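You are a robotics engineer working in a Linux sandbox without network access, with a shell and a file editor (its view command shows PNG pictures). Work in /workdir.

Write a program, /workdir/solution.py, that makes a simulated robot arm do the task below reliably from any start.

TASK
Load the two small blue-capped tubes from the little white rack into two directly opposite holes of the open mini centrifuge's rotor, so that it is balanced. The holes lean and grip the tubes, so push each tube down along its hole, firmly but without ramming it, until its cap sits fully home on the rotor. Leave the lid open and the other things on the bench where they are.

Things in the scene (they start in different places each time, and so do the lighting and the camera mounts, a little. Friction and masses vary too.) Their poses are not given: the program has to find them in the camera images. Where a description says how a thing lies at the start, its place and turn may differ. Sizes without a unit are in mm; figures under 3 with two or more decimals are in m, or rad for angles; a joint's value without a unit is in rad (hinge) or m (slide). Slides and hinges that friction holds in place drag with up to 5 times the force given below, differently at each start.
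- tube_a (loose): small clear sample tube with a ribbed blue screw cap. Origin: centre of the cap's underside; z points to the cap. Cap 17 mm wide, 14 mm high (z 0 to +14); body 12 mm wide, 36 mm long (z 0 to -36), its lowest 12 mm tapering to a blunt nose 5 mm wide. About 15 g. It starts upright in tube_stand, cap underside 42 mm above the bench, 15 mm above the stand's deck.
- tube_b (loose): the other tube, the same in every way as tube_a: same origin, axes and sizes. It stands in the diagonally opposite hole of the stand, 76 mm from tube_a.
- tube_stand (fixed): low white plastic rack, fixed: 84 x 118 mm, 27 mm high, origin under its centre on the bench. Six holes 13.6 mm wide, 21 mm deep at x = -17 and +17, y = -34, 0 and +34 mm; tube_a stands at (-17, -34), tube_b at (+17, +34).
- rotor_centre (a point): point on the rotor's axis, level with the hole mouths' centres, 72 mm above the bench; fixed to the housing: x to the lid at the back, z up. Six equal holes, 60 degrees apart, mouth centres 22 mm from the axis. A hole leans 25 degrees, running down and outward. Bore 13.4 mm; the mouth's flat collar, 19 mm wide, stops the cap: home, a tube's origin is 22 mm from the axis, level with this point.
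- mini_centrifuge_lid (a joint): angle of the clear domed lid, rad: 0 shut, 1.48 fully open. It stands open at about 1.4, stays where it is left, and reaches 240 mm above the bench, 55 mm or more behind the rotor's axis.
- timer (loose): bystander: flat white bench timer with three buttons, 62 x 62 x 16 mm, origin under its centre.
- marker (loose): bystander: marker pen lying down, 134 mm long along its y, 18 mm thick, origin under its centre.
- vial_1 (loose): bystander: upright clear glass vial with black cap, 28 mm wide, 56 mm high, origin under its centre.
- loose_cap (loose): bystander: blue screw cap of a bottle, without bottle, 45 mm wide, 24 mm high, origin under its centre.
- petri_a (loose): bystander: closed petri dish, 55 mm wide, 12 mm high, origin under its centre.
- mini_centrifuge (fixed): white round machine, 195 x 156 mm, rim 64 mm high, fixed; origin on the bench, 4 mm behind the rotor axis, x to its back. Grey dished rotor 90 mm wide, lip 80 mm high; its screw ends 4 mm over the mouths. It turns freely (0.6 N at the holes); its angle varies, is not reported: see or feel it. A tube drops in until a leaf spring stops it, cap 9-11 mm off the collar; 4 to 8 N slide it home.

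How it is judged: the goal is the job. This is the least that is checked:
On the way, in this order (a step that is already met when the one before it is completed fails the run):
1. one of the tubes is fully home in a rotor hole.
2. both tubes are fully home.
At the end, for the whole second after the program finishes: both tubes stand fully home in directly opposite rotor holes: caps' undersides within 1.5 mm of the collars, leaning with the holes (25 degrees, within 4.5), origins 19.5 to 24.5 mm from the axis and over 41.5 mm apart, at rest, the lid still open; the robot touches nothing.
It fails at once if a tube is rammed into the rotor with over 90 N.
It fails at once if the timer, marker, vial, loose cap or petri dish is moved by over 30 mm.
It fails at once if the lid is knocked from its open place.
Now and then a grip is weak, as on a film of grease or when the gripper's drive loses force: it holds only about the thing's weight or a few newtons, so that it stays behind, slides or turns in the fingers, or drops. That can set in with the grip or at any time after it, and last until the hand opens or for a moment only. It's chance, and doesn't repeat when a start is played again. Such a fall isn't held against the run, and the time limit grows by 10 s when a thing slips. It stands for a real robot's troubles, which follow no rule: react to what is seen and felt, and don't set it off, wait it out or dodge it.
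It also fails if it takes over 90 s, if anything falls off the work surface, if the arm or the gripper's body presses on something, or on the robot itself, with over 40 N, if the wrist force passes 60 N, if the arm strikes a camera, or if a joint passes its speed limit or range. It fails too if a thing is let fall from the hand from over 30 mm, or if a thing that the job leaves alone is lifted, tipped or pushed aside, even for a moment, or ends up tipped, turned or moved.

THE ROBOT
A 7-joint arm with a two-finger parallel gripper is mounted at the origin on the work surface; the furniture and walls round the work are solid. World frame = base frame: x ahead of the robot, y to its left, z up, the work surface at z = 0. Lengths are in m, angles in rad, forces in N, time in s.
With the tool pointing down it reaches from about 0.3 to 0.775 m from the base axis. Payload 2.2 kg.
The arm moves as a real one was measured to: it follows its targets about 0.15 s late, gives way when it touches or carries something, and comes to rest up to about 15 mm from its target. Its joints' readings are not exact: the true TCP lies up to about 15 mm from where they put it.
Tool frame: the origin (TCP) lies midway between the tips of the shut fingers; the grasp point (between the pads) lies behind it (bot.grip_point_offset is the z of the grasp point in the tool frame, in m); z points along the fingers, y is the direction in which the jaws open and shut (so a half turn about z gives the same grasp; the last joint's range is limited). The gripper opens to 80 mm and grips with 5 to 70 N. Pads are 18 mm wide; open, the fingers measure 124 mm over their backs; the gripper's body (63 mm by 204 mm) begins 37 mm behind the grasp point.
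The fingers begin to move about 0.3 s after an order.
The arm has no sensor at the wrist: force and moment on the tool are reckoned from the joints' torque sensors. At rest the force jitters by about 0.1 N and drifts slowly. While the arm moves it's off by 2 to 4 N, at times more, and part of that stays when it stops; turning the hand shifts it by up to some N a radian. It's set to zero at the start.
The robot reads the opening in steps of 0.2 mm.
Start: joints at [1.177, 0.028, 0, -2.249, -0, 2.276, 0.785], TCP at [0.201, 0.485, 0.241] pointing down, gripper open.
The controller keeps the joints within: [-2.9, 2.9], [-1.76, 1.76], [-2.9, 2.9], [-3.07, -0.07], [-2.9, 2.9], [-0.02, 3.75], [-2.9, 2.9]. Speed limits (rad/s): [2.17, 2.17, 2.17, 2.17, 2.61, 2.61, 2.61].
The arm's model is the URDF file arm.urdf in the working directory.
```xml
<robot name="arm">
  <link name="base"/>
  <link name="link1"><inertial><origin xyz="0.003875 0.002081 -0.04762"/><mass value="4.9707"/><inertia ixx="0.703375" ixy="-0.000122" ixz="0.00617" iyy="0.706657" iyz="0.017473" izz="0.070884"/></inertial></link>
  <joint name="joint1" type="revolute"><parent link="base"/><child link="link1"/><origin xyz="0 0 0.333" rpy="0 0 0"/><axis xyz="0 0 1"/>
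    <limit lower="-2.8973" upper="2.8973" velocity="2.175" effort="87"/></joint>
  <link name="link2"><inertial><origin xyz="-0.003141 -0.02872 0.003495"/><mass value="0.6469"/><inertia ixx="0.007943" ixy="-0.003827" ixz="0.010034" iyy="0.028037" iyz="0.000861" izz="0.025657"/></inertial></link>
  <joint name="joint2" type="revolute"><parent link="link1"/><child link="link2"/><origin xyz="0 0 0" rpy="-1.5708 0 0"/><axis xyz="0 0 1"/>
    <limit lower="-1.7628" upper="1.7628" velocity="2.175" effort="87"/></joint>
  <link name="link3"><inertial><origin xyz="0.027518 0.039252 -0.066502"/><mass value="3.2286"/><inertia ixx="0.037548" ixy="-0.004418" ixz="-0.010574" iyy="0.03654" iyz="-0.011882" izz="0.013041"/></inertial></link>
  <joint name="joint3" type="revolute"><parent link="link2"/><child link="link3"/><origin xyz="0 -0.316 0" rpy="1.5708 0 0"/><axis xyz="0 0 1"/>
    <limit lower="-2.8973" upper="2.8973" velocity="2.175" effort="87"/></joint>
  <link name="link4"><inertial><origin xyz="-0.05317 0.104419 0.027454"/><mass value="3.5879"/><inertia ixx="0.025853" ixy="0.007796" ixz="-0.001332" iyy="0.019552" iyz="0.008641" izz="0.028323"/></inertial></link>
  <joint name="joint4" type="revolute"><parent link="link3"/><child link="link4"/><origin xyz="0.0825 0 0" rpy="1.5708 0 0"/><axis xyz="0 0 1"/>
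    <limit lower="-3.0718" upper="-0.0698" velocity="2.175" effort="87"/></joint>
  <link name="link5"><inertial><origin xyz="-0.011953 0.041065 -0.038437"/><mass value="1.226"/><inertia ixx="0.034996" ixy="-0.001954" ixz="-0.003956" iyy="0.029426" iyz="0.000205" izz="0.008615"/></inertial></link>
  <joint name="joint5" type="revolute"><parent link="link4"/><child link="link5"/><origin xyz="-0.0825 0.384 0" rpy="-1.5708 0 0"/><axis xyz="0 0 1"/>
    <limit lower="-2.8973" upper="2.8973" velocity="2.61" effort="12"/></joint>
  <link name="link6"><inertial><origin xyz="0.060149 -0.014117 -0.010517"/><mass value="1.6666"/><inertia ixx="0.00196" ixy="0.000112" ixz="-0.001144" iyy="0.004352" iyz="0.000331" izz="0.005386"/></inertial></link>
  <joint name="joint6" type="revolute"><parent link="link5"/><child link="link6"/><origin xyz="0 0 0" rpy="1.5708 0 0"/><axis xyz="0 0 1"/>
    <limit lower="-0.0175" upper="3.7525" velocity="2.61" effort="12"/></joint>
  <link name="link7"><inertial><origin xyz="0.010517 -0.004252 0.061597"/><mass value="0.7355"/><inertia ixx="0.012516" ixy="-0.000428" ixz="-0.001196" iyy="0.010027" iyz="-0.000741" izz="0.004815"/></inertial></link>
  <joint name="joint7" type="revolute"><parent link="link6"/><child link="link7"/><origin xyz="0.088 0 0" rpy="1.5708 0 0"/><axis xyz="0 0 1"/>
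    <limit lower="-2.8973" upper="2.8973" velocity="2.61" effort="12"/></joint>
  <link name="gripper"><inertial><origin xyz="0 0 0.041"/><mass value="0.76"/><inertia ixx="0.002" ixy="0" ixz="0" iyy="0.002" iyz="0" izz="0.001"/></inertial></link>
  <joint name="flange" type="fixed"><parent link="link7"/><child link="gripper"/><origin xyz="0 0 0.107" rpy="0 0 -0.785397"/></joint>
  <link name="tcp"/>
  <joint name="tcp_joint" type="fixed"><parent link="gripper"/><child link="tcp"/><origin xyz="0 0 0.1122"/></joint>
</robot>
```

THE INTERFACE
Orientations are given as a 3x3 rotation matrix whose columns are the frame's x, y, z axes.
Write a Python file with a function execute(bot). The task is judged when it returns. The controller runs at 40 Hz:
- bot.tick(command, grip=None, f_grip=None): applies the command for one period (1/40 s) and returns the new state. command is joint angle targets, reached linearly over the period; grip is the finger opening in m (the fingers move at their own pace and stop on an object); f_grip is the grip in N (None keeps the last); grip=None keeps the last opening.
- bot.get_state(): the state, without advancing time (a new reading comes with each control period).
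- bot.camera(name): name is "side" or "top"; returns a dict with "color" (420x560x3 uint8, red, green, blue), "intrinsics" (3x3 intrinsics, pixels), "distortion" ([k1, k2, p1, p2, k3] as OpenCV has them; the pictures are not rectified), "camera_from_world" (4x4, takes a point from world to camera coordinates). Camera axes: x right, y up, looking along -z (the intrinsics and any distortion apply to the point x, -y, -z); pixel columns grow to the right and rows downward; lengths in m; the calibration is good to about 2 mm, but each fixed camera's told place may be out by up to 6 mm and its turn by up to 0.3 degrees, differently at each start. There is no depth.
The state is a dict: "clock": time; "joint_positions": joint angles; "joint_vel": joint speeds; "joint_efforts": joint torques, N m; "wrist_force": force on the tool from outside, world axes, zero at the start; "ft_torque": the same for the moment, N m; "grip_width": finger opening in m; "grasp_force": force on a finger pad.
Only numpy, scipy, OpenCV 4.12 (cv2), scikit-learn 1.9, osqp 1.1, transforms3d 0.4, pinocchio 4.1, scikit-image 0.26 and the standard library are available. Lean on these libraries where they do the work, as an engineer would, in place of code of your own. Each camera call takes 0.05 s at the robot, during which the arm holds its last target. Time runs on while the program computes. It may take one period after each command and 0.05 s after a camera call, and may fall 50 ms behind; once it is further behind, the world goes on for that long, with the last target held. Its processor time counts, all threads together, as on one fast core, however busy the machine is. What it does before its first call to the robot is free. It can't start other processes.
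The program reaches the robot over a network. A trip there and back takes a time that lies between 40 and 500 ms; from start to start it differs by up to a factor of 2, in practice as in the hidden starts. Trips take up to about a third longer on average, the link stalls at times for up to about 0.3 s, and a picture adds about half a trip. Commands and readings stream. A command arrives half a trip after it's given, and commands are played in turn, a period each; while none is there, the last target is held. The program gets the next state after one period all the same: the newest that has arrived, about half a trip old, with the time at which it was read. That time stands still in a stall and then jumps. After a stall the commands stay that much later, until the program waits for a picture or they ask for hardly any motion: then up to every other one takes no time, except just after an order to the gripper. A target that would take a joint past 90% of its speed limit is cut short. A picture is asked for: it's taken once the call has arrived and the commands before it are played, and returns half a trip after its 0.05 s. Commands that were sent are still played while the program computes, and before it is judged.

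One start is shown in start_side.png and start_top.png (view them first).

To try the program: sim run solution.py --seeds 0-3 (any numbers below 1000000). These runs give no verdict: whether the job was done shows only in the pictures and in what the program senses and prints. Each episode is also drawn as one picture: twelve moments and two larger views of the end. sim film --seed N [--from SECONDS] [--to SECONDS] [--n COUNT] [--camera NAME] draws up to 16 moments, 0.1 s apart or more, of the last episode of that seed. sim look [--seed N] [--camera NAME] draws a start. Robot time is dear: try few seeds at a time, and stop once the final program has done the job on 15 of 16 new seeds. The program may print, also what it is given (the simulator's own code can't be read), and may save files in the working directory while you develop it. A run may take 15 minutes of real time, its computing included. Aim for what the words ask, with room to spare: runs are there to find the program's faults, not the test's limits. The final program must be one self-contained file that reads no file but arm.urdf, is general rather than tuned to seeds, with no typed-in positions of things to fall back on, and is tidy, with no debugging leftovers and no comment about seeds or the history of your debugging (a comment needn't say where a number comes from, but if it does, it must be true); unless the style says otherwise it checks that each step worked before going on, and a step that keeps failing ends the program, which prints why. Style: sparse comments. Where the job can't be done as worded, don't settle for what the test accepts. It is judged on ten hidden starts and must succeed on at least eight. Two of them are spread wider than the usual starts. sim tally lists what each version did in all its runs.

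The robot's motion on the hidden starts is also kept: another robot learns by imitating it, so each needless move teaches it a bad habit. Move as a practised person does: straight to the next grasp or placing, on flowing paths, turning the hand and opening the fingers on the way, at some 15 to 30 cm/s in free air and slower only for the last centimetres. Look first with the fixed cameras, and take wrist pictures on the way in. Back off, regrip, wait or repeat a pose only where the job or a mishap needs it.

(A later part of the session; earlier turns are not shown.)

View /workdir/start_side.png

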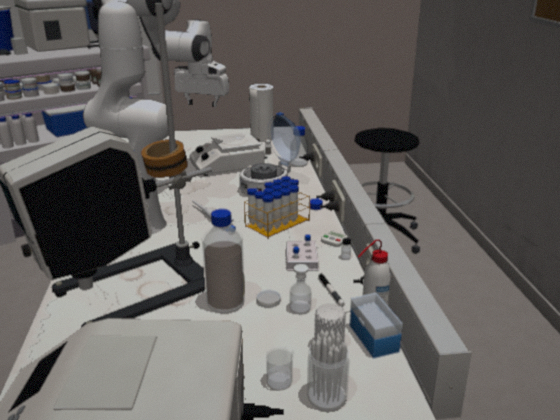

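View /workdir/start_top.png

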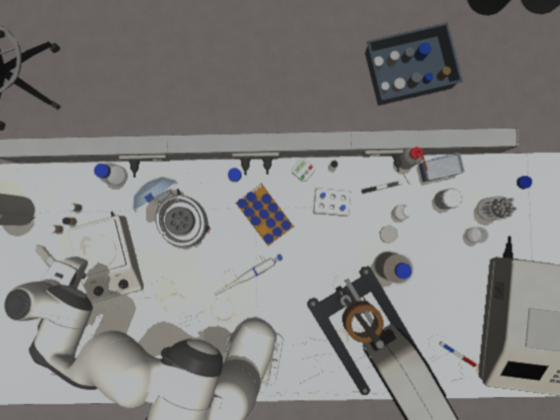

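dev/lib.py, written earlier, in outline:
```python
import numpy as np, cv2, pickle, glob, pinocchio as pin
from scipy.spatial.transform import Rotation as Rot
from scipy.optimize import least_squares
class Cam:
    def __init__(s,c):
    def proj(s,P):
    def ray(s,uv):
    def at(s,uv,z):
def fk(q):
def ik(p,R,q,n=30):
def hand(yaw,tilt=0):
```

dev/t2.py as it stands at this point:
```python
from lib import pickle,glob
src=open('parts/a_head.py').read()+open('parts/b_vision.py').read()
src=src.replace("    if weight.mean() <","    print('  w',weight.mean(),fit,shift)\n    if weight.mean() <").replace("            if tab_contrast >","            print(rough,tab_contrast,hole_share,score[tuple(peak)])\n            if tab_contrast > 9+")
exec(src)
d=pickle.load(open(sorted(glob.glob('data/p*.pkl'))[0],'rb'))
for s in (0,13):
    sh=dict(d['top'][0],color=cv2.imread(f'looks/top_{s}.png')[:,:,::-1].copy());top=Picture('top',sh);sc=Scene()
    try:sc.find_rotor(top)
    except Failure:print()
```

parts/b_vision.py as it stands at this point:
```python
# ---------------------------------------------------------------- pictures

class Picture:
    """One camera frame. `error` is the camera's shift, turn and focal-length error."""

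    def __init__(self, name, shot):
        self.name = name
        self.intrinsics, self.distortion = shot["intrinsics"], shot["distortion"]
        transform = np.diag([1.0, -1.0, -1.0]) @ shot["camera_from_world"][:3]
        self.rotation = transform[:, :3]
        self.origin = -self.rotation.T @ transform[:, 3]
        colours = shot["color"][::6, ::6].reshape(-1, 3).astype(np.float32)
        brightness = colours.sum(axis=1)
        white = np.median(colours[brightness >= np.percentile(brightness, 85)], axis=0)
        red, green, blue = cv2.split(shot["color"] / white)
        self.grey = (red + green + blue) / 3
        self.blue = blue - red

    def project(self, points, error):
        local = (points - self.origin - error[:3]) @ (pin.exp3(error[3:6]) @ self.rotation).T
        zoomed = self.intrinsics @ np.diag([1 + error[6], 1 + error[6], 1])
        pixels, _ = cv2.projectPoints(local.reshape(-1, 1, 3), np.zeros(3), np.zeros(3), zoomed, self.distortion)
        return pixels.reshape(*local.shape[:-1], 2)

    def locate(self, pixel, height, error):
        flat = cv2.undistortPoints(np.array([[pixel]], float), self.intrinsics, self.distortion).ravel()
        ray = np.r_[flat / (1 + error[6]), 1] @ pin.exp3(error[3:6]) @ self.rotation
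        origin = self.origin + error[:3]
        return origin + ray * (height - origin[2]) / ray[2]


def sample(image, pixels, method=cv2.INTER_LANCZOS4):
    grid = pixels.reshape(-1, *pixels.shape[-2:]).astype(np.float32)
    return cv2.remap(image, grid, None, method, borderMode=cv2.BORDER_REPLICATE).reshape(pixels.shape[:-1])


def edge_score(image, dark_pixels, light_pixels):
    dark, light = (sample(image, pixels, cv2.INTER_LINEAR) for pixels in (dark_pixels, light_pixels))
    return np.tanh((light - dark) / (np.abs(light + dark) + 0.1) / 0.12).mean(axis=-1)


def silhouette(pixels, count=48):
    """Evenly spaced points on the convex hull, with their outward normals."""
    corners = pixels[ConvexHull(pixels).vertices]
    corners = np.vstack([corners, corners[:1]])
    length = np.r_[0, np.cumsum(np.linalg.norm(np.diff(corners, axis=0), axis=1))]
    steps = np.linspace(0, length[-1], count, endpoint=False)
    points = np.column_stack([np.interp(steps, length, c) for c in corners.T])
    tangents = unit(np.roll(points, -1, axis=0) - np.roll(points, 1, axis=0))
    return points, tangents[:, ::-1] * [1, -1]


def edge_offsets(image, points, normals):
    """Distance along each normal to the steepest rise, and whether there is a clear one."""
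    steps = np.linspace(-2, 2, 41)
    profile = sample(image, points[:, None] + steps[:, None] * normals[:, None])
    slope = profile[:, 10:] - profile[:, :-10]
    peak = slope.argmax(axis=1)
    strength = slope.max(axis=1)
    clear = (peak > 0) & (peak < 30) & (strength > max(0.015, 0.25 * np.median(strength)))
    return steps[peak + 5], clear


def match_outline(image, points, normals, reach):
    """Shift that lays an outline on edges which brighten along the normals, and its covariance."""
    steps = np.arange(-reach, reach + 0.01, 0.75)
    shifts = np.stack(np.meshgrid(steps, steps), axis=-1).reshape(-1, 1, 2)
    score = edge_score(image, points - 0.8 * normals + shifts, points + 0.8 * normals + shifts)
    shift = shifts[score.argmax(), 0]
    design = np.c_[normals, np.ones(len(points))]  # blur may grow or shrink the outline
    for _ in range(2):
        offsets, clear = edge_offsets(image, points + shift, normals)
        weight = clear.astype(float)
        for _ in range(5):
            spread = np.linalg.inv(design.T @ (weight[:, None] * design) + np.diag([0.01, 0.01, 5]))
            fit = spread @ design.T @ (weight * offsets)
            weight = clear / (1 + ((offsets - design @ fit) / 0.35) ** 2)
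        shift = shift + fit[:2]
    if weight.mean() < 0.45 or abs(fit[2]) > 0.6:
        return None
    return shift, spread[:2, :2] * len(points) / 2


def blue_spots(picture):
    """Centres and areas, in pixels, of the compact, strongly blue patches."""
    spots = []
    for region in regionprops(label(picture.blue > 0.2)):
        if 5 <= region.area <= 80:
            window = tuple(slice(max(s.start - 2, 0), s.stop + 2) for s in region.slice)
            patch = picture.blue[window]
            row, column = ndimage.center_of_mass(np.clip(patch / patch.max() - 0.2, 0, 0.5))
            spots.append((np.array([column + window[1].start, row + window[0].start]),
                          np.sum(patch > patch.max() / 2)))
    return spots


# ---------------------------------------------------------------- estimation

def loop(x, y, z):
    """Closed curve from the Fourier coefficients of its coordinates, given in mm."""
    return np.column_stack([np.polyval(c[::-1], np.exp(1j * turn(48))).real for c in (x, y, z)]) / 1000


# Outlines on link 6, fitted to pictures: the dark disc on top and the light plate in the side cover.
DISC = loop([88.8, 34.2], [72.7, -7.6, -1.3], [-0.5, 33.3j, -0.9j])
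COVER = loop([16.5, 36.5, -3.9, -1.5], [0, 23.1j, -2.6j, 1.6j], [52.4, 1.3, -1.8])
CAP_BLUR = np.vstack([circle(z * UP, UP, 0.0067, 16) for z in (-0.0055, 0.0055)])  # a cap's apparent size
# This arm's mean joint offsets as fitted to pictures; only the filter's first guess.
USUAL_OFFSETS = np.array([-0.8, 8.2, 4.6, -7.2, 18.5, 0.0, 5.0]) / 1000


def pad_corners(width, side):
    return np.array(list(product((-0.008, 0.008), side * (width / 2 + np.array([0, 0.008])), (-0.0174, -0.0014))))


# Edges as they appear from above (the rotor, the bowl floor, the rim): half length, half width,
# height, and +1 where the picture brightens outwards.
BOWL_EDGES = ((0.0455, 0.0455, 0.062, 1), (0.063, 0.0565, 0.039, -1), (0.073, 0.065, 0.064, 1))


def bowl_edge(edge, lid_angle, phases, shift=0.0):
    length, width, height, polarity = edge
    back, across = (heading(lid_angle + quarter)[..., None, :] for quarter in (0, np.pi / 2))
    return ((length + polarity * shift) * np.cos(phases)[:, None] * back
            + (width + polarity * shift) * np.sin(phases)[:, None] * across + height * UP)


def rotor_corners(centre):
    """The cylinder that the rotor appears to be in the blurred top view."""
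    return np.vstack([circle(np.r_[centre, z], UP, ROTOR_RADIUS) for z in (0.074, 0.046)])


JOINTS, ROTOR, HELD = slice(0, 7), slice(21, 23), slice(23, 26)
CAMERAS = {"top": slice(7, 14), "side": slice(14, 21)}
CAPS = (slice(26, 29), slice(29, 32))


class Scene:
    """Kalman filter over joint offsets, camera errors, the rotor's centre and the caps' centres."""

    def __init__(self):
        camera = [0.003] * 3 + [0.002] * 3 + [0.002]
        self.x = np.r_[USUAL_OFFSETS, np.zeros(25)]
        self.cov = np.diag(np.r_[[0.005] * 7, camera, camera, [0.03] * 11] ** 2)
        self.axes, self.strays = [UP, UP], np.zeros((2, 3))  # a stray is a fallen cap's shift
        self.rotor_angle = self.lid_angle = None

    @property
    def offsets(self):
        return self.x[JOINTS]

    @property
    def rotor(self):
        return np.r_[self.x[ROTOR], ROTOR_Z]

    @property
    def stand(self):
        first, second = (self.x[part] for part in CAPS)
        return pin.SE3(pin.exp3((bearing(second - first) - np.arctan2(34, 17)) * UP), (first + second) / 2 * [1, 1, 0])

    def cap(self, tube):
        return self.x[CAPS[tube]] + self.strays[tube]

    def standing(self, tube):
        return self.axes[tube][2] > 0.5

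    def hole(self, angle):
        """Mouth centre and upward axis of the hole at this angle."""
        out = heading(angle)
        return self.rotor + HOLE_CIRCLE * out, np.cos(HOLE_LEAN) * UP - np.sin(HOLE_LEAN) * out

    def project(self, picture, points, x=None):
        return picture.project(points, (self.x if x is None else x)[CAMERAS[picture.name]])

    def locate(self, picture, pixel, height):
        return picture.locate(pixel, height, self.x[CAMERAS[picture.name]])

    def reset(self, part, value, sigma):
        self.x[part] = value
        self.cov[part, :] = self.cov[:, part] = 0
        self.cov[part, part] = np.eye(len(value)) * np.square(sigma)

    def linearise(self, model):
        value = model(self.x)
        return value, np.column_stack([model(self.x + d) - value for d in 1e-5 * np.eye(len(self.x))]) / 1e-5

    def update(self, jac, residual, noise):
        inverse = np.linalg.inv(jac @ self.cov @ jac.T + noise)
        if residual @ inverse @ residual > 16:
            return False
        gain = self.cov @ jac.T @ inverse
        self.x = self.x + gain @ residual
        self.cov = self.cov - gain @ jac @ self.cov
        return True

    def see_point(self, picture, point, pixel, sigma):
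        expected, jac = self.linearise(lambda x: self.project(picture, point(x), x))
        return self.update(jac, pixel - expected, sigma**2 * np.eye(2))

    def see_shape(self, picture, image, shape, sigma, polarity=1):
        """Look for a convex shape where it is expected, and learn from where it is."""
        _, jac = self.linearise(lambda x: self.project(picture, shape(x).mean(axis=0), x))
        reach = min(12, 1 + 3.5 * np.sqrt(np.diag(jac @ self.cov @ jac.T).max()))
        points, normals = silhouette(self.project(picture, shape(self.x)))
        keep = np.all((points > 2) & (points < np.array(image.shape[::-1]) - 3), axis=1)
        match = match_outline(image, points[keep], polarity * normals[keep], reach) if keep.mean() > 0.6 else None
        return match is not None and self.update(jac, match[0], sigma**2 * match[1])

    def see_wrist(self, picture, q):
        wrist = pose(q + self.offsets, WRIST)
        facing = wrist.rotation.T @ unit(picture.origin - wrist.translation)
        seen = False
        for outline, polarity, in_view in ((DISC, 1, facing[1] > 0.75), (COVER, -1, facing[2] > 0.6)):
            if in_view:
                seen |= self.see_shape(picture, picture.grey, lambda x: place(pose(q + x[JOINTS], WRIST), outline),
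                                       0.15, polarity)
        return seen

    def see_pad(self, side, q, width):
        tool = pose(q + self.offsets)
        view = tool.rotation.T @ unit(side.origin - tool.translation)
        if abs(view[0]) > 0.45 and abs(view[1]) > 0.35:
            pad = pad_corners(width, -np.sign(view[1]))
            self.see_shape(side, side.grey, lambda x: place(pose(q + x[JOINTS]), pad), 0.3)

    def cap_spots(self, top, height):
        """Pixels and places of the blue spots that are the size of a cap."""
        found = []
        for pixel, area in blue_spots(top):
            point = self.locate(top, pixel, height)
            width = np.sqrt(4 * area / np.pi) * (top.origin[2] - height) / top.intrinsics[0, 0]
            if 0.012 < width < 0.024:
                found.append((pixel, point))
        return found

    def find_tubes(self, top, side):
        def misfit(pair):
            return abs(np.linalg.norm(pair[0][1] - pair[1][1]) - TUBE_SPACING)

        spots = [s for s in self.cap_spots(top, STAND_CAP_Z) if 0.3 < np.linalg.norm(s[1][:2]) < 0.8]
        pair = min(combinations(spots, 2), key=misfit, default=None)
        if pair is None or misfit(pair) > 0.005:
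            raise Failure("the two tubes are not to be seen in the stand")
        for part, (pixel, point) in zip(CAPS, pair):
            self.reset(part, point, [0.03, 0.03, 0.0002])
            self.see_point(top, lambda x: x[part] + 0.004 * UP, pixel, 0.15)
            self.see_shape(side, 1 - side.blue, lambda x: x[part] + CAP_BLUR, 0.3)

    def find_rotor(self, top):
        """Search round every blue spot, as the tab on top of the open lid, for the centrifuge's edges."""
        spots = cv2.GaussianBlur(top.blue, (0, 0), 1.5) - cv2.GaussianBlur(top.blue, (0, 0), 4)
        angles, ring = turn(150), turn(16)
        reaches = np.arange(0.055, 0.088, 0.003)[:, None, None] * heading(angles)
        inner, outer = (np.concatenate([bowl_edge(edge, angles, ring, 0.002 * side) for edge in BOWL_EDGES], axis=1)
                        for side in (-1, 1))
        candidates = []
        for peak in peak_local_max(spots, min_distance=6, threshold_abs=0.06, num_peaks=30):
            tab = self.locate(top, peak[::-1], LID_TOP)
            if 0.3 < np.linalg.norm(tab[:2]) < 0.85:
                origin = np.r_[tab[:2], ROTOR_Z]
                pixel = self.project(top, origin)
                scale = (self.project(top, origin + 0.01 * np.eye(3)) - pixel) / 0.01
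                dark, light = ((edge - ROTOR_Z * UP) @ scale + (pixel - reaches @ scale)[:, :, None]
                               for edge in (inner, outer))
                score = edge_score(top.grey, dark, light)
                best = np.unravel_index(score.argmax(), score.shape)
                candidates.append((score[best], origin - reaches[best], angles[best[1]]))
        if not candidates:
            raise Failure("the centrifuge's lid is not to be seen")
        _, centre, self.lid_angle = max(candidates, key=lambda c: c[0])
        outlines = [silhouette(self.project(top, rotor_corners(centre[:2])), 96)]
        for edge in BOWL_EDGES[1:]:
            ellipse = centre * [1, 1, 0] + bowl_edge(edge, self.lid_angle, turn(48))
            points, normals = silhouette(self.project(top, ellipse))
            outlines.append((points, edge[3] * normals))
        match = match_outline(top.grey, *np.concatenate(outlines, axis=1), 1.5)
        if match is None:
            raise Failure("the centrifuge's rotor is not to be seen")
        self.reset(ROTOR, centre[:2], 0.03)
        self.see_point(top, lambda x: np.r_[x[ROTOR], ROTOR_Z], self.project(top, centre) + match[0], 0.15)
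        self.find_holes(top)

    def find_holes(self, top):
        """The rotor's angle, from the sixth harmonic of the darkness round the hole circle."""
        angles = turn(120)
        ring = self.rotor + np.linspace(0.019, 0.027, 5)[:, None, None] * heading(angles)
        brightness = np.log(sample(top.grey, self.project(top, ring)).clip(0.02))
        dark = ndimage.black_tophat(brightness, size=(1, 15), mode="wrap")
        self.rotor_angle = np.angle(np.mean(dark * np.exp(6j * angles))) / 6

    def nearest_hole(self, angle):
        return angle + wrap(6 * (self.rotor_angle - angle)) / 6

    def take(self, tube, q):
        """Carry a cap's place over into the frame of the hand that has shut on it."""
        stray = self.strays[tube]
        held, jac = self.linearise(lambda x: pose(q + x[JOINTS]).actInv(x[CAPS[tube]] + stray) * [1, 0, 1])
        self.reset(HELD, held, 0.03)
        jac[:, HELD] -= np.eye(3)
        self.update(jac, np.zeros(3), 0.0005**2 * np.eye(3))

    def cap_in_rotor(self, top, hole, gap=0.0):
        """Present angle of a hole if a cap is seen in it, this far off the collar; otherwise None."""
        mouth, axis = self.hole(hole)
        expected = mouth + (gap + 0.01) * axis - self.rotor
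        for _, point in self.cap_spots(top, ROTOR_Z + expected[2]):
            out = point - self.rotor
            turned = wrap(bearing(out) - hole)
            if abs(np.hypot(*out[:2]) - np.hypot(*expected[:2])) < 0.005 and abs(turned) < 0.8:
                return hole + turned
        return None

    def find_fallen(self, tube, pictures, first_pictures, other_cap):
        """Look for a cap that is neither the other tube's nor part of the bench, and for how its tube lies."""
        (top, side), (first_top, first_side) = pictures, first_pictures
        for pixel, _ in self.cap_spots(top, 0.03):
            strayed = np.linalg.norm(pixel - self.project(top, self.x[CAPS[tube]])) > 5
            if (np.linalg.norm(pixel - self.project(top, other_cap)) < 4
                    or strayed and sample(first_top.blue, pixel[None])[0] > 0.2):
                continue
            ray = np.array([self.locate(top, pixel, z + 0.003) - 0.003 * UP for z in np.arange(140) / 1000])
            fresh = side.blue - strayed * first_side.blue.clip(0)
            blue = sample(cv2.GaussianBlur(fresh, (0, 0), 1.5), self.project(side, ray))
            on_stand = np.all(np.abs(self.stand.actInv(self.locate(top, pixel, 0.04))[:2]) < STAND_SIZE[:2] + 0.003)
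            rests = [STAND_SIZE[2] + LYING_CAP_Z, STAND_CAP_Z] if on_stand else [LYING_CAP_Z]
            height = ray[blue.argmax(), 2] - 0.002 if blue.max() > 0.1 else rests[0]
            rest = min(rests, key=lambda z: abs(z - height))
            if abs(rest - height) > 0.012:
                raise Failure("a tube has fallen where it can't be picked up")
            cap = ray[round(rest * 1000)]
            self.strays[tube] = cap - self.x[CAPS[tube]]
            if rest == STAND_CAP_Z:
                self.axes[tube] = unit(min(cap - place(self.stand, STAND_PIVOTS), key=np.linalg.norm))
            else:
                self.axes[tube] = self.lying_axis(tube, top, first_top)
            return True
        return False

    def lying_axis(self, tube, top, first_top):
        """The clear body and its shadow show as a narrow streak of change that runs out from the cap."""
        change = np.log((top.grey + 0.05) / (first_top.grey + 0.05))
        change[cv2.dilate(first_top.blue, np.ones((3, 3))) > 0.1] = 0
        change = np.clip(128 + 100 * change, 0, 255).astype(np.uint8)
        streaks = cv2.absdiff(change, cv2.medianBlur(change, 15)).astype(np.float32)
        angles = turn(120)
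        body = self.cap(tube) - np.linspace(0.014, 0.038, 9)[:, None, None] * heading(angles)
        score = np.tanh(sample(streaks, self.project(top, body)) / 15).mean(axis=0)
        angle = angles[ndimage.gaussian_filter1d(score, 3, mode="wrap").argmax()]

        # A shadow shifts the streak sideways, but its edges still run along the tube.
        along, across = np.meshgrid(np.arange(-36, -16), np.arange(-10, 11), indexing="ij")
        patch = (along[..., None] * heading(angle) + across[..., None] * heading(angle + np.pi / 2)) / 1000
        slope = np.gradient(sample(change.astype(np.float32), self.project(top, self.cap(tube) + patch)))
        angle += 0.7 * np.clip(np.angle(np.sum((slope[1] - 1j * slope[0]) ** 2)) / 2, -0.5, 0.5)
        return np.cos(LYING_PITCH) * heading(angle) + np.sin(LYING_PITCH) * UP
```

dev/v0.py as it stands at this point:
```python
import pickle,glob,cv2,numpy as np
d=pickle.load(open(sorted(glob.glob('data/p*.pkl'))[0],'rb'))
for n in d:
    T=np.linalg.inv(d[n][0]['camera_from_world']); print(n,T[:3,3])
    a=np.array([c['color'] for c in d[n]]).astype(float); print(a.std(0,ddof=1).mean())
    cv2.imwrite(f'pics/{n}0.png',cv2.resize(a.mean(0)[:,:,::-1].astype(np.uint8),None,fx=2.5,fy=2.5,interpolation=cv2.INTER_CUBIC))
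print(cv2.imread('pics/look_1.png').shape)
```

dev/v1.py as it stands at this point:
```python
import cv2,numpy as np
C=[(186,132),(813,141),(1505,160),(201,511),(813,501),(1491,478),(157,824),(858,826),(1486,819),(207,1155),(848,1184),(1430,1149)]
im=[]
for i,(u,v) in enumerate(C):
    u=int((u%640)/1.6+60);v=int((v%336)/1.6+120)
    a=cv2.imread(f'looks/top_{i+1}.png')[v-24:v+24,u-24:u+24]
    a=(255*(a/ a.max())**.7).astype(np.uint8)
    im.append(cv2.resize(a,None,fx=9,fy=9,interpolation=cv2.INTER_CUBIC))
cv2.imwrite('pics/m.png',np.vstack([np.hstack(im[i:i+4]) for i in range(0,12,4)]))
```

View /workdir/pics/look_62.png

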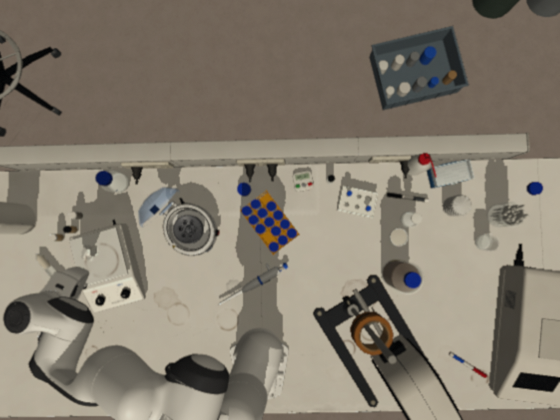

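```bash
cd /workdir && cp pics/look_62.png looks/top_111.png && cat > dev/t7.py <<'E'
from lib import pickle,glob
import sys,re
src=open('parts/a_head.py').read()+open('parts/b_vision.py').read()
src=src.replace("    if weight.mean() < ","    LOG.append((weight.mean(),fit[2],shift,points,weight))\n    if weight.mean() < ")
src=src.replace("        if not candidates:","        CAND[:]=sorted(candidates,key=lambda c:-c[0])\n        if not candidates:")
LOG=[];CAND=[]
exec(src)
d=pickle.load(open(sorted(glob.glob('data/p*.pkl'))[0],'rb'));out=[]
S=sorted(int(re.findall(r'\d+',f)[0]) for f in glob.glob('looks/top_*.png'))
for s in S:
    sh=dict(d['top'][0],color=cv2.imread(f'looks/top_{s}.png')[:,:,::-1].copy());top=Picture('top',sh);sc=Scene();ok=True
    try:sc.find_rotor(top)
    except Failure as e:ok=False
    w,g,shift,P,W=LOG[-1]
    print(s,ok,'score %.2f next %.2f w %.2f grow %.2f'%(CAND[0][0],CAND[1][0],w,g),shift.round(2),np.round([W[:96].mean(),W[96:144].mean(),W[144:].mean()],2))
    if s==111 or w<.52:
        c=np.round(P.mean(0)).astype(int)-45;a=sh['color'][c[1]:c[1]+90,c[0]:c[0]+90,::-1];im=cv2.resize(a,None,fx=7,fy=7,interpolation=cv2.INTER_CUBIC)
        for p,x in zip(P+shift,W):cv2.circle(im,tuple(((p-c+.5)*7).astype(int)),1,(0,255*x,255*(1-x)),-1)
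        out.append(im)
out=out[-4:];out+=[out[0]*0]*(-len(out)%2);cv2.imwrite('pics/m.png',np.vstack([np.hstack(out[i:i+2]) for i in range(0,len(out),2)]))
E
OMP_NUM_THREADS=1 PYTHONPATH=dev python dev/t7.py
```

View /workdir/pics/m.png

```text
Traceback (most recent call last):
  File "/workdir/dev/t7.py", line 1, in <module>
    from lib import pickle,glob
  File "/workdir/dev/lib.py", line 1, in <module>
    import numpy as np, cv2, pickle, glob, pinocchio as pin
ModuleNotFoundError: No module named 'cv2'
```

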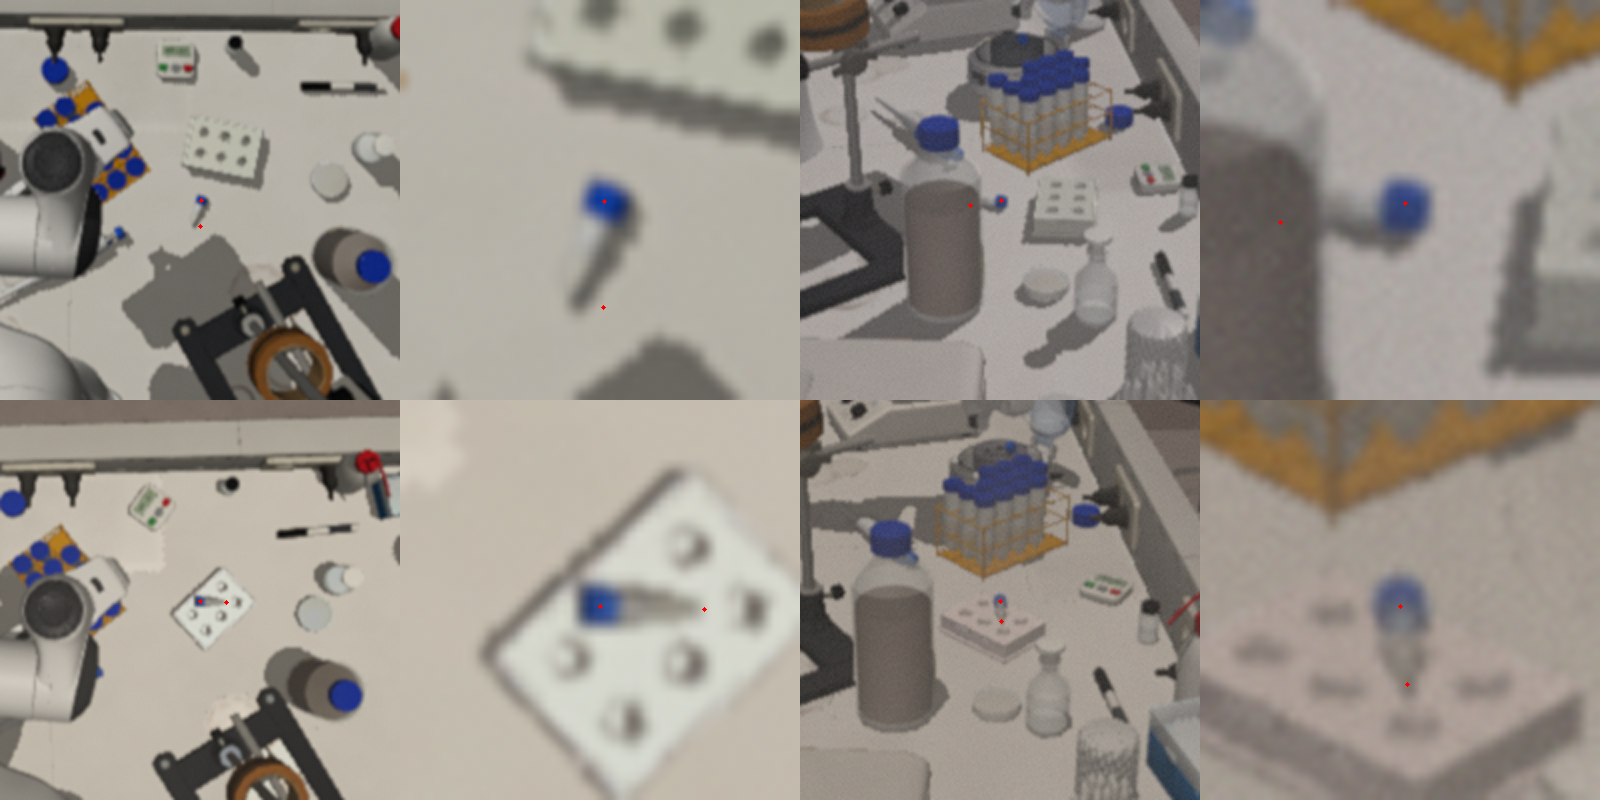

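```bash
cd /workdir && OMP_NUM_THREADS=1 python dev/t7.py
```

```text
0 True score 0.70 next 0.20 w 0.55 grow 0.08 [ 0.27 -0.27] [0.56 0.4  0.67]
1 True score 0.85 next 0.26 w 0.68 grow 0.16 [0.02 0.09] [0.73 0.55 0.72]
2 True score 0.60 next 0.22 w 0.71 grow -0.15 [ 0.76 -0.01] [0.8  0.45 0.8 ]
3 True score 0.86 next 0.27 w 0.73 grow -0.11 [0.63 0.53] [0.72 0.71 0.75]
4 True score 0.87 next 0.20 w 0.67 grow 0.06 [ 0.2  -0.41] [0.77 0.47 0.68]
5 True score 0.82 next 0.21 w 0.75 grow -0.19 [0.77 0.28] [0.83 0.57 0.78]
6 True score 0.81 next 0.22 w 0.82 grow -0.06 [0.12 0.34] [0.85 0.73 0.85]
7 True score 0.76 next 0.26 w 0.61 grow 0.18 [-0.16 -0.23] [0.8  0.29 0.55]
8 True score 0.90 next 0.28 w 0.80 grow -0.04 [ 0.45 -0.03] [0.82 0.77 0.76]
9 True score 0.75 next 0.23 w 0.76 grow -0.06 [-0.15  0.34] [0.81 0.65 0.77]
10 True score 0.82 next 0.21 w 0.82 grow -0.15 [ 0.41 -0.35] [0.86 0.77 0.8 ]
11 True score 0.84 next 0.23 w 0.70 grow 0.02 [-0.13  0.65] [0.88 0.52 0.53]
12 True score 0.75 next 0.23 w 0.71 grow -0.21 [0.47 0.17] [0.74 0.53 0.82]
13 True score 0.69 next 0.24 w 0.71 grow -0.11 [0.13 0.46] [0.79 0.55 0.72]
14 True score 0.77 next 0.19 w 0.71 grow 0.08 [0.59 0.  ] [0.86 0.5  0.63]
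15 True score 0.87 next 0.29 w 0.69 grow -0.03 [0.51 0.27] [0.7  0.62 0.75]
16 True score 0.55 next 0.27 w 0.53 grow 0.04 [ 0.54 -0.03] [0.54 0.3  0.72]
17 True score 0.86 next 0.24 w 0.73 grow 0.05 [ 0.57 -0.3 ] [0.81 0.55 0.74]
18 True score 0.84 next 0.20 w 0.77 grow 0.01 [-0.1   0.21] [0.79 0.66 0.85]
19 True score 0.55 next 0.23 w 0.64 grow 0.13 [-0.05  0.06] [0.67 0.42 0.78]
20 True score 0.83 next 0.21 w 0.71 grow 0.13 [0.32 0.51] [0.77 0.61 0.68]
21 True score 0.73 next 0.22 w 0.71 grow 0.01 [0.31 0.26] [0.69 0.66 0.8 ]
22 True score 0.87 next 0.27 w 0.72 grow -0.03 [ 0.4  -0.18] [0.72 0.69 0.73]
23 True score 0.72 next 0.24 w 0.77 grow -0.11 [0.19 0.44] [0.82 0.61 0.83]
24 True score 0.84 next 0.28 w 0.81 grow -0.16 [0.37 0.61] [0.84 0.69 0.87]
25 True score 0.79 next 0.23 w 0.78 grow -0.03 [0.31 0.06] [0.8  0.69 0.83]
26 True score 0.78 next 0.23 w 0.78 grow -0.04 [ 0.7  -0.38] [0.82 0.65 0.82]
27 True score 0.88 next 0.28 w 0.71 grow -0.04 [0.8  0.01] [0.7  0.68 0.78]
28 True score 0.55 next 0.24 w 0.70 grow 0.09 [0.82 0.2 ] [0.64 0.64 0.87]
29 True score 0.61 next 0.21 w 0.67 grow -0.16 [0.73 0.13] [0.79 0.31 0.81]
30 True score 0.77 next 0.22 w 0.63 grow 0.01 [ 0.84 -0.1 ] [0.6  0.61 0.71]
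31 True score 0.84 next 0.22 w 0.78 grow -0.07 [0.25 0.33] [0.76 0.75 0.86]
32 True score 0.70 next 0.27 w 0.72 grow -0.12 [-0.04  0.27] [0.8  0.46 0.8 ]
33 True score 0.58 next 0.23 w 0.56 grow -0.02 [0.79 0.21] [0.53 0.35 0.81]
34 True score 0.76 next 0.21 w 0.62 grow 0.01 [ 0.28 -0.08] [0.56 0.54 0.81]
35 True score 0.91 next 0.22 w 0.73 grow -0.01 [0.31 0.13] [0.85 0.63 0.6 ]
36 True score 0.90 next 0.32 w 0.71 grow -0.09 [0.65 0.3 ] [0.68 0.73 0.74]
37 True score 0.80 next 0.23 w 0.76 grow 0.05 [0.35 0.26] [0.78 0.62 0.83]
38 True score 0.61 next 0.24 w 0.71 grow 0.03 [-0.23  0.12] [0.84 0.46 0.7 ]
39 True score 0.71 next 0.23 w 0.77 grow -0.07 [0.31 0.77] [0.81 0.63 0.83]
40 True score 0.80 next 0.21 w 0.72 grow -0.13 [0.19 0.11] [0.77 0.56 0.78]
41 True score 0.72 next 0.26 w 0.67 grow 0.03 [ 0.44 -0.45] [0.64 0.79 0.61]
42 True score 0.63 next 0.32 w 0.72 grow -0.03 [0.03 0.02] [0.68 0.75 0.76]
43 True score 0.62 next 0.26 w 0.59 grow -0.22 [0.54 0.31] [0.59 0.37 0.81]
44 True score 0.77 next 0.22 w 0.75 grow 0.02 [ 0.37 -0.23] [0.71 0.75 0.82]
45 True score 0.77 next 0.23 w 0.77 grow -0.24 [0.57 0.7 ] [0.87 0.53 0.82]
46 True score 0.77 next 0.22 w 0.69 grow -0.00 [0.34 0.69] [0.61 0.73 0.82]
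47 True score 0.90 next 0.25 w 0.83 grow -0.08 [ 0.27 -0.15] [0.84 0.79 0.83]
48 True score 0.65 next 0.29 w 0.71 grow 0.02 [ 0.56 -0.43] [0.76 0.57 0.75]
49 True score 0.63 next 0.22 w 0.68 grow -0.01 [0.51 0.16] [0.78 0.45 0.72]
111 False score 0.28 next 0.26 w 0.21 grow 0.03 [-0.26 -0.83] [0.2  0.2  0.23]
```

```bash
cd /workdir && cat >> dev/t7.py <<'E'
for c in CAND:print(round(c[0],2),c[1].round(3),sc.project(top,c[1]).round(0))
spots = cv2.GaussianBlur(top.blue, (0, 0), 1.5) - cv2.GaussianBlur(top.blue, (0, 0), 4)
for p in peak_local_max(spots, min_distance=6, threshold_abs=0.03):print(p[::-1],spots[tuple(p)].round(3),np.linalg.norm(sc.locate(top,p[::-1],LID_TOP)[:2]).round(2))
E
OMP_NUM_THREADS=1 python dev/t7.py | tail -n +51
```

```text
111 False score 0.28 next 0.26 w 0.21 grow 0.03 [-0.26 -0.83] [0.2  0.2  0.23]
0.28 [ 0.182 -0.341  0.072] [364. 294.]
0.26 [ 0.182 -0.339  0.072] [363. 294.]
0.23 [ 0.084 -0.367  0.072] [373. 327.]
0.21 [ 0.192 -0.371  0.072] [374. 291.]
0.17 [ 0.523 -0.018  0.072] [260. 184.]
0.17 [ 0.363 -0.092  0.072] [284. 235.]
0.17 [ 0.522 -0.021  0.072] [261. 185.]
0.17 [ 0.456 -0.438  0.072] [394. 206.]
0.17 [ 0.365 -0.093  0.072] [284. 235.]
0.16 [ 0.534 -0.095  0.072] [285. 181.]
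0.16 [ 0.474 -0.03   0.072] [264. 200.]
0.16 [ 0.547 -0.028  0.072] [264. 177.]
0.16 [ 0.417 -0.05   0.072] [270. 218.]
0.15 [ 0.473 -0.027  0.072] [263. 200.]
0.14 [0.45  0.003 0.072] [253. 208.]
0.14 [ 0.51  -0.335  0.072] [361. 189.]
0.14 [ 0.403 -0.03   0.072] [264. 223.]
0.13 [ 0.509 -0.335  0.072] [361. 189.]
0.13 [ 0.34  -0.05   0.072] [270. 243.]
0.13 [ 0.479 -0.029  0.072] [264. 198.]
0.13 [ 0.512 -0.421  0.072] [389. 188.]
0.12 [ 0.391 -0.067  0.072] [276. 227.]
0.12 [ 0.025 -0.482  0.072] [410. 346.]
0.11 [ 0.452 -0.046  0.072] [269. 207.]
0.11 [0.556 0.343 0.072] [145. 173.]
[274 231] 0.475 0.38
[272 245] 0.464 0.34
[270 205] 0.461 0.45
[261 230] 0.444 0.38
[284 224] 0.402 0.41
[257 203] 0.4 0.45
[291 233] 0.389 0.39
[349 193] 0.38 0.55
[368 208] 0.378 0.55
[269 222] 0.377 0.4
[278 215] 0.373 0.43
[262 213] 0.367 0.43
[253 219] 0.346 0.41
[285 266] 0.338 0.29
[246 211] 0.326 0.43
[435  80] 0.274 0.96
[239 189] 0.274 0.49
[457 358] 0.263 0.57
[408 283] 0.214 0.49
[539 187] 0.214 0.95
[432  50] 0.196 1.03
[429 172] 0.14 0.74
[ 99 175] 0.134 0.68
[260 281] 0.129 0.24
[260 242] 0.121 0.35
[432 184] 0.119 0.72
[272 193] 0.107 0.48
[364 329] 0.101 0.33
[364 341] 0.099 0.32
[377 324] 0.098 0.37
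[261 191] 0.084 0.49
[173 191] 0.082 0.53
[433 157] 0.08 0.77
[382 347] 0.078 0.37
[382 314] 0.076 0.39
[416 156] 0.075 0.75
[478 377] 0.074 0.62
[358 351] 0.073 0.3
[367 356] 0.069 0.32
[452  84] 0.069 0.97
[393 325] 0.067 0.41
[141 222] 0.066 0.5
[154 210] 0.065 0.51
[482 368] 0.064 0.63
[395 341] 0.064 0.4
[447  69] 0.063 1.0
[466  83] 0.057 1.0
[351 339] 0.056 0.29
[168 206] 0.054 0.5
[451  28] 0.053 1.11
[119 284] 0.052 0.43
[374  46] 0.05 0.97
[451 163] 0.047 0.8
[461  65] 0.045 1.04
[385 107] 0.041 0.82
[ 56 111] 0.04 0.9
[454  39] 0.04 1.09
[152 196] 0.037 0.55
[56 53] 0.036 1.04
[429  33] 0.035 1.07
[420  35] 0.035 1.05
[304 185] 0.035 0.52
[412  37] 0.035 1.03
[361 317] 0.035 0.34
[443 184] 0.034 0.74
[390  60] 0.034 0.95
[399  40] 0.034 1.01
[404  66] 0.034 0.95
[405  99] 0.034 0.86
[389  70] 0.033 0.92
[395  96] 0.033 0.86
[396  85] 0.031 0.89
[466 179] 0.03 0.8
```

```bash
cd /workdir && for s in $(seq 200 229); do f=$(sim look --seed $s --camera top | sed 's/picture: //'); cp $f looks/top_$s.png; done; cat > dev/t8.py <<'E'
from lib import pickle,glob
import sys,re
src=open('parts/a_head.py').read()+open('parts/b_vision.py').read()
src=src.replace("threshold_abs=0.06, num_peaks=30","threshold_abs=0.03").replace("angles[best[1]]))","angles[best[1]]));PK.append((score[best],peak,np.linalg.norm(reaches[best])))")
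PK=[];exec(src)
d=pickle.load(open(sorted(glob.glob('data/p*.pkl'))[0],'rb'))
for s in sorted(int(re.findall(r'\d+',f)[0]) for f in glob.glob('looks/top_*.png')):
    sh=dict(d['top'][0],color=cv2.imread(f'looks/top_{s}.png')[:,:,::-1].copy());top=Picture('top',sh);sc=Scene();PK.clear()
    try:sc.find_rotor(top)
    except Failure as e:print(s,e);continue
    b=max(PK,key=lambda p:p[0]);row=f'{s} sc {b[0]:.2f} reach {b[2]:.3f}'
    for im in (top.blue,top.blue/(top.grey+.1),top.blue/(top.grey+.03)):
        sp=cv2.GaussianBlur(im,(0,0),1.5)-cv2.GaussianBlur(im,(0,0),4);P=peak_local_max(sp,min_distance=6,threshold_abs=.02);k=np.linalg.norm(P-b[1],axis=1).argmin()
        t=sc.locate(top,P[k][::-1],LID_TOP)-sc.rotor
        row+=f' | rank {k:2d} v {sp[tuple(P[k])]:.2f} d {np.linalg.norm(P[k]-b[1]):.1f} r {np.hypot(*t[:2]):.3f}'
    print(row)
E
OMP_NUM_THREADS=1 python dev/t8.py
```

```text
0 sc 0.70 reach 0.070 | rank 27 v 0.17 d 0.0 r 0.070 | rank 24 v 0.46 d 1.0 r 0.072 | rank 24 v 0.56 d 1.0 r 0.072
1 sc 0.85 reach 0.067 | rank 25 v 0.16 d 0.0 r 0.067 | rank 24 v 0.44 d 0.0 r 0.067 | rank 25 v 0.53 d 0.0 r 0.067
2 sc 0.60 reach 0.076 | rank 26 v 0.17 d 0.0 r 0.077 | rank 23 v 0.44 d 0.0 r 0.077 | rank 25 v 0.53 d 0.0 r 0.077
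3 sc 0.86 reach 0.061 | rank 25 v 0.19 d 0.0 r 0.064 | rank 23 v 0.45 d 0.0 r 0.064 | rank 24 v 0.54 d 0.0 r 0.064
4 sc 0.87 reach 0.073 | rank 23 v 0.23 d 0.0 r 0.072 | rank 21 v 0.49 d 0.0 r 0.072 | rank 23 v 0.57 d 0.0 r 0.072
5 sc 0.82 reach 0.064 | rank 21 v 0.23 d 0.0 r 0.066 | rank 24 v 0.48 d 0.0 r 0.066 | rank 25 v 0.56 d 0.0 r 0.066
6 sc 0.81 reach 0.076 | rank 24 v 0.18 d 0.0 r 0.077 | rank 21 v 0.38 d 1.0 r 0.079 | rank 21 v 0.44 d 1.0 r 0.079
7 sc 0.76 reach 0.070 | rank 25 v 0.19 d 0.0 r 0.069 | rank 24 v 0.46 d 1.0 r 0.071 | rank 25 v 0.55 d 1.0 r 0.071
8 sc 0.90 reach 0.076 | rank 23 v 0.22 d 0.0 r 0.077 | rank 23 v 0.46 d 0.0 r 0.077 | rank 25 v 0.54 d 0.0 r 0.077
9 sc 0.75 reach 0.076 | rank 26 v 0.19 d 0.0 r 0.076 | rank 25 v 0.47 d 0.0 r 0.076 | rank 25 v 0.56 d 0.0 r 0.076
10 sc 0.82 reach 0.067 | rank 27 v 0.14 d 0.0 r 0.067 | rank 27 v 0.31 d 0.0 r 0.067 | rank 29 v 0.37 d 0.0 r 0.067
11 sc 0.84 reach 0.073 | rank 27 v 0.16 d 0.0 r 0.074 | rank 23 v 0.46 d 0.0 r 0.074 | rank 24 v 0.56 d 0.0 r 0.074
12 sc 0.75 reach 0.067 | rank 24 v 0.20 d 0.0 r 0.068 | rank 23 v 0.49 d 0.0 r 0.068 | rank 23 v 0.58 d 0.0 r 0.068
13 sc 0.69 reach 0.073 | rank 24 v 0.17 d 0.0 r 0.074 | rank 23 v 0.32 d 0.0 r 0.074 | rank 23 v 0.37 d 0.0 r 0.074
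14 sc 0.77 reach 0.073 | rank 24 v 0.17 d 0.0 r 0.074 | rank 24 v 0.34 d 0.0 r 0.074 | rank 24 v 0.40 d 0.0 r 0.074
15 sc 0.87 reach 0.067 | rank 24 v 0.17 d 0.0 r 0.069 | rank 23 v 0.46 d 0.0 r 0.069 | rank 25 v 0.55 d 0.0 r 0.069
16 sc 0.55 reach 0.073 | rank 25 v 0.16 d 0.0 r 0.074 | rank 23 v 0.46 d 0.0 r 0.074 | rank 25 v 0.56 d 0.0 r 0.074
17 sc 0.86 reach 0.079 | rank 25 v 0.18 d 0.0 r 0.079 | rank 23 v 0.46 d 1.0 r 0.081 | rank 25 v 0.55 d 1.0 r 0.081
18 sc 0.84 reach 0.073 | rank 24 v 0.21 d 0.0 r 0.073 | rank 26 v 0.47 d 0.0 r 0.073 | rank 26 v 0.55 d 0.0 r 0.073
19 sc 0.55 reach 0.070 | rank 26 v 0.15 d 0.0 r 0.070 | rank 20 v 0.34 d 0.0 r 0.070 | rank 20 v 0.39 d 0.0 r 0.070
20 sc 0.83 reach 0.076 | rank 22 v 0.21 d 0.0 r 0.078 | rank 20 v 0.45 d 0.0 r 0.078 | rank 21 v 0.53 d 0.0 r 0.078
21 sc 0.73 reach 0.073 | rank 19 v 0.22 d 0.0 r 0.074 | rank 19 v 0.44 d 1.4 r 0.075 | rank 17 v 0.51 d 1.4 r 0.075
22 sc 0.87 reach 0.076 | rank 25 v 0.20 d 0.0 r 0.076 | rank 22 v 0.47 d 0.0 r 0.076 | rank 22 v 0.56 d 0.0 r 0.076
23 sc 0.72 reach 0.073 | rank 25 v 0.13 d 0.0 r 0.074 | rank 23 v 0.30 d 0.0 r 0.074 | rank 22 v 0.36 d 0.0 r 0.074
24 sc 0.84 reach 0.070 | rank 23 v 0.22 d 0.0 r 0.072 | rank 23 v 0.48 d 0.0 r 0.072 | rank 24 v 0.56 d 0.0 r 0.072
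25 sc 0.79 reach 0.076 | rank 23 v 0.22 d 0.0 r 0.077 | rank 22 v 0.50 d 0.0 r 0.077 | rank 24 v 0.58 d 0.0 r 0.077
26 sc 0.78 reach 0.073 | rank 23 v 0.14 d 0.0 r 0.074 | rank 21 v 0.30 d 0.0 r 0.074 | rank 21 v 0.35 d 0.0 r 0.074
27 sc 0.88 reach 0.067 | rank 24 v 0.19 d 0.0 r 0.069 | rank 22 v 0.46 d 0.0 r 0.069 | rank 23 v 0.54 d 0.0 r 0.069
28 sc 0.55 reach 0.058 | rank 51 v 0.05 d 0.0 r 0.058 | rank 59 v 0.07 d 0.0 r 0.058 | rank 66 v 0.08 d 0.0 r 0.058
29 sc 0.61 reach 0.076 | rank 26 v 0.16 d 0.0 r 0.078 | rank 24 v 0.44 d 0.0 r 0.078 | rank 25 v 0.54 d 0.0 r 0.078
30 sc 0.77 reach 0.067 | rank 25 v 0.14 d 0.0 r 0.069 | rank 23 v 0.34 d 1.0 r 0.071 | rank 22 v 0.40 d 1.0 r 0.071
31 sc 0.84 reach 0.064 | rank 25 v 0.16 d 0.0 r 0.065 | rank 23 v 0.44 d 0.0 r 0.065 | rank 25 v 0.53 d 0.0 r 0.065
32 sc 0.70 reach 0.070 | rank 24 v 0.13 d 0.0 r 0.070 | rank 24 v 0.28 d 1.0 r 0.073 | rank 24 v 0.33 d 1.0 r 0.073
33 sc 0.58 reach 0.067 | rank 23 v 0.15 d 0.0 r 0.069 | rank 22 v 0.34 d 0.0 r 0.069 | rank 20 v 0.40 d 0.0 r 0.069
34 sc 0.76 reach 0.076 | rank 26 v 0.16 d 0.0 r 0.077 | rank 24 v 0.44 d 0.0 r 0.077 | rank 25 v 0.54 d 0.0 r 0.077
35 sc 0.91 reach 0.070 | rank 26 v 0.16 d 0.0 r 0.071 | rank 25 v 0.36 d 0.0 r 0.071 | rank 24 v 0.43 d 0.0 r 0.071
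36 sc 0.90 reach 0.064 | rank 24 v 0.18 d 0.0 r 0.066 | rank 24 v 0.46 d 1.0 r 0.068 | rank 24 v 0.55 d 1.0 r 0.068
37 sc 0.80 reach 0.076 | rank 25 v 0.17 d 0.0 r 0.077 | rank 24 v 0.34 d 0.0 r 0.077 | rank 24 v 0.40 d 0.0 r 0.077
38 sc 0.61 reach 0.070 | rank 24 v 0.13 d 0.0 r 0.070 | rank 23 v 0.31 d 0.0 r 0.070 | rank 28 v 0.36 d 0.0 r 0.070
39 sc 0.71 reach 0.073 | rank 22 v 0.22 d 0.0 r 0.075 | rank 24 v 0.47 d 1.0 r 0.077 | rank 25 v 0.55 d 1.0 r 0.077
40 sc 0.80 reach 0.073 | rank 26 v 0.16 d 0.0 r 0.074 | rank 24 v 0.44 d 0.0 r 0.074 | rank 26 v 0.53 d 0.0 r 0.074
41 sc 0.72 reach 0.082 | rank 26 v 0.16 d 0.0 r 0.082 | rank 24 v 0.45 d 0.0 r 0.082 | rank 25 v 0.54 d 0.0 r 0.082
42 sc 0.63 reach 0.067 | rank 25 v 0.17 d 0.0 r 0.067 | rank 24 v 0.48 d 1.0 r 0.070 | rank 24 v 0.58 d 1.0 r 0.070
43 sc 0.62 reach 0.073 | rank 26 v 0.18 d 0.0 r 0.075 | rank 25 v 0.46 d 0.0 r 0.075 | rank 25 v 0.56 d 0.0 r 0.075
44 sc 0.77 reach 0.067 | rank 24 v 0.15 d 0.0 r 0.067 | rank 24 v 0.31 d 1.0 r 0.069 | rank 24 v 0.36 d 1.0 r 0.069
45 sc 0.77 reach 0.076 | rank 23 v 0.16 d 0.0 r 0.079 | rank 23 v 0.45 d 1.0 r 0.077 | rank 25 v 0.55 d 1.4 r 0.079
46 sc 0.77 reach 0.076 | rank 25 v 0.19 d 0.0 r 0.078 | rank 23 v 0.46 d 0.0 r 0.078 | rank 25 v 0.55 d 0.0 r 0.078
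47 sc 0.90 reach 0.079 | rank 23 v 0.21 d 0.0 r 0.079 | rank 25 v 0.48 d 0.0 r 0.079 | rank 25 v 0.56 d 0.0 r 0.079
48 sc 0.65 reach 0.070 | rank 26 v 0.17 d 0.0 r 0.070 | rank 24 v 0.46 d 1.0 r 0.072 | rank 25 v 0.56 d 1.0 r 0.072
49 sc 0.63 reach 0.073 | rank 26 v 0.16 d 0.0 r 0.074 | rank 19 v 0.41 d 0.0 r 0.074 | rank 20 v 0.50 d 0.0 r 0.074
111 sc 0.69 reach 0.076 | rank 42 v 0.06 d 0.0 r 0.078 | rank 24 v 0.40 d 1.0 r 0.079 | rank 25 v 0.54 d 1.0 r 0.079
200 sc 0.84 reach 0.073 | rank 23 v 0.22 d 0.0 r 0.072 | rank 23 v 0.49 d 1.0 r 0.074 | rank 24 v 0.58 d 1.0 r 0.074
201 sc 0.88 reach 0.073 | rank 25 v 0.22 d 0.0 r 0.074 | rank 26 v 0.48 d 1.4 r 0.074 | rank 27 v 0.57 d 1.4 r 0.074
202 sc 0.90 reach 0.064 | rank 25 v 0.17 d 0.0 r 0.066 | rank 23 v 0.44 d 0.0 r 0.066 | rank 25 v 0.54 d 0.0 r 0.066
203 sc 0.58 reach 0.070 | rank 25 v 0.18 d 0.0 r 0.069 | rank 24 v 0.45 d 1.4 r 0.070 | rank 26 v 0.54 d 1.4 r 0.070
204 sc 0.73 reach 0.067 | rank 22 v 0.19 d 0.0 r 0.066 | rank 24 v 0.47 d 0.0 r 0.066 | rank 24 v 0.57 d 0.0 r 0.066
205 sc 0.69 reach 0.070 | rank 47 v 0.07 d 0.0 r 0.072 | rank 24 v 0.40 d 0.0 r 0.072 | rank 26 v 0.53 d 0.0 r 0.072
206 sc 0.49 reach 0.073 | rank 25 v 0.12 d 0.0 r 0.075 | rank 25 v 0.29 d 1.0 r 0.076 | rank 24 v 0.34 d 1.0 r 0.076
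207 sc 0.45 reach 0.079 | rank 26 v 0.15 d 0.0 r 0.079 | rank 25 v 0.44 d 0.0 r 0.079 | rank 26 v 0.55 d 0.0 r 0.079
208 sc 0.78 reach 0.070 | rank 25 v 0.17 d 0.0 r 0.071 | rank 21 v 0.47 d 1.0 r 0.072 | rank 24 v 0.56 d 1.0 r 0.072
209 sc 0.87 reach 0.079 | rank 26 v 0.14 d 0.0 r 0.080 | rank 22 v 0.38 d 1.0 r 0.081 | rank 24 v 0.46 d 1.0 r 0.081
210 sc 0.84 reach 0.064 | rank 27 v 0.20 d 0.0 r 0.064 | rank 24 v 0.48 d 0.0 r 0.064 | rank 25 v 0.57 d 0.0 r 0.064
211 sc 0.67 reach 0.073 | rank 26 v 0.14 d 0.0 r 0.075 | rank 24 v 0.45 d 0.0 r 0.075 | rank 25 v 0.55 d 0.0 r 0.075
212 sc 0.66 reach 0.064 | rank 26 v 0.14 d 0.0 r 0.066 | rank 23 v 0.35 d 0.0 r 0.066 | rank 24 v 0.41 d 0.0 r 0.066
213 sc 0.76 reach 0.070 | rank 25 v 0.17 d 0.0 r 0.071 | rank 24 v 0.35 d 0.0 r 0.071 | rank 23 v 0.41 d 0.0 r 0.071
214 sc 0.82 reach 0.073 | rank 24 v 0.17 d 0.0 r 0.074 | rank 23 v 0.33 d 0.0 r 0.074 | rank 22 v 0.38 d 0.0 r 0.074
215 sc 0.62 reach 0.073 | rank 24 v 0.16 d 0.0 r 0.073 | rank 24 v 0.46 d 1.0 r 0.075 | rank 25 v 0.56 d 1.0 r 0.075
216 sc 0.58 reach 0.073 | rank 24 v 0.17 d 0.0 r 0.074 | rank 24 v 0.47 d 1.0 r 0.076 | rank 23 v 0.57 d 1.0 r 0.076
217 sc 0.85 reach 0.064 | rank 22 v 0.18 d 0.0 r 0.065 | rank 20 v 0.46 d 0.0 r 0.065 | rank 20 v 0.55 d 0.0 r 0.065
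218 sc 0.68 reach 0.067 | rank 26 v 0.18 d 0.0 r 0.067 | rank 23 v 0.48 d 0.0 r 0.067 | rank 25 v 0.58 d 0.0 r 0.067
219 sc 0.77 reach 0.064 | rank 22 v 0.18 d 0.0 r 0.064 | rank 17 v 0.36 d 0.0 r 0.064 | rank 17 v 0.42 d 0.0 r 0.064
220 sc 0.65 reach 0.070 | rank 22 v 0.17 d 0.0 r 0.072 | rank 16 v 0.42 d 0.0 r 0.072 | rank 15 v 0.51 d 0.0 r 0.072
221 sc 0.82 reach 0.064 | rank 25 v 0.14 d 0.0 r 0.064 | rank 23 v 0.33 d 1.0 r 0.066 | rank 23 v 0.39 d 1.0 r 0.066
222 sc 0.74 reach 0.073 | rank 25 v 0.11 d 0.0 r 0.075 | rank 23 v 0.28 d 0.0 r 0.075 | rank 23 v 0.33 d 0.0 r 0.075
223 sc 0.40 reach 0.076 | rank 26 v 0.15 d 0.0 r 0.077 | rank 24 v 0.43 d 0.0 r 0.077 | rank 25 v 0.53 d 0.0 r 0.077
224 sc 0.77 reach 0.079 | rank 26 v 0.13 d 0.0 r 0.079 | rank 24 v 0.30 d 0.0 r 0.079 | rank 23 v 0.35 d 0.0 r 0.079
225 sc 0.93 reach 0.058 | rank 93 v 0.04 d 0.0 r 0.059 | rank 126 v 0.04 d 10.8 r 0.038 | rank 133 v 0.05 d 10.8 r 0.038
226 sc 0.74 reach 0.070 | rank 25 v 0.17 d 0.0 r 0.071 | rank 23 v 0.37 d 1.0 r 0.073 | rank 24 v 0.43 d 1.0 r 0.073
227 sc 0.59 reach 0.076 | rank 26 v 0.13 d 0.0 r 0.077 | rank 25 v 0.31 d 1.0 r 0.079 | rank 25 v 0.37 d 1.0 r 0.079
228 sc 0.56 reach 0.070 | rank 25 v 0.16 d 0.0 r 0.071 | rank 21 v 0.41 d 0.0 r 0.071 | rank 20 v 0.49 d 0.0 r 0.071
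229 sc 0.68 reach 0.079 | rank 26 v 0.16 d 0.0 r 0.078 | rank 21 v 0.40 d 1.0 r 0.081 | rank 21 v 0.48 d 1.0 r 0.081
```

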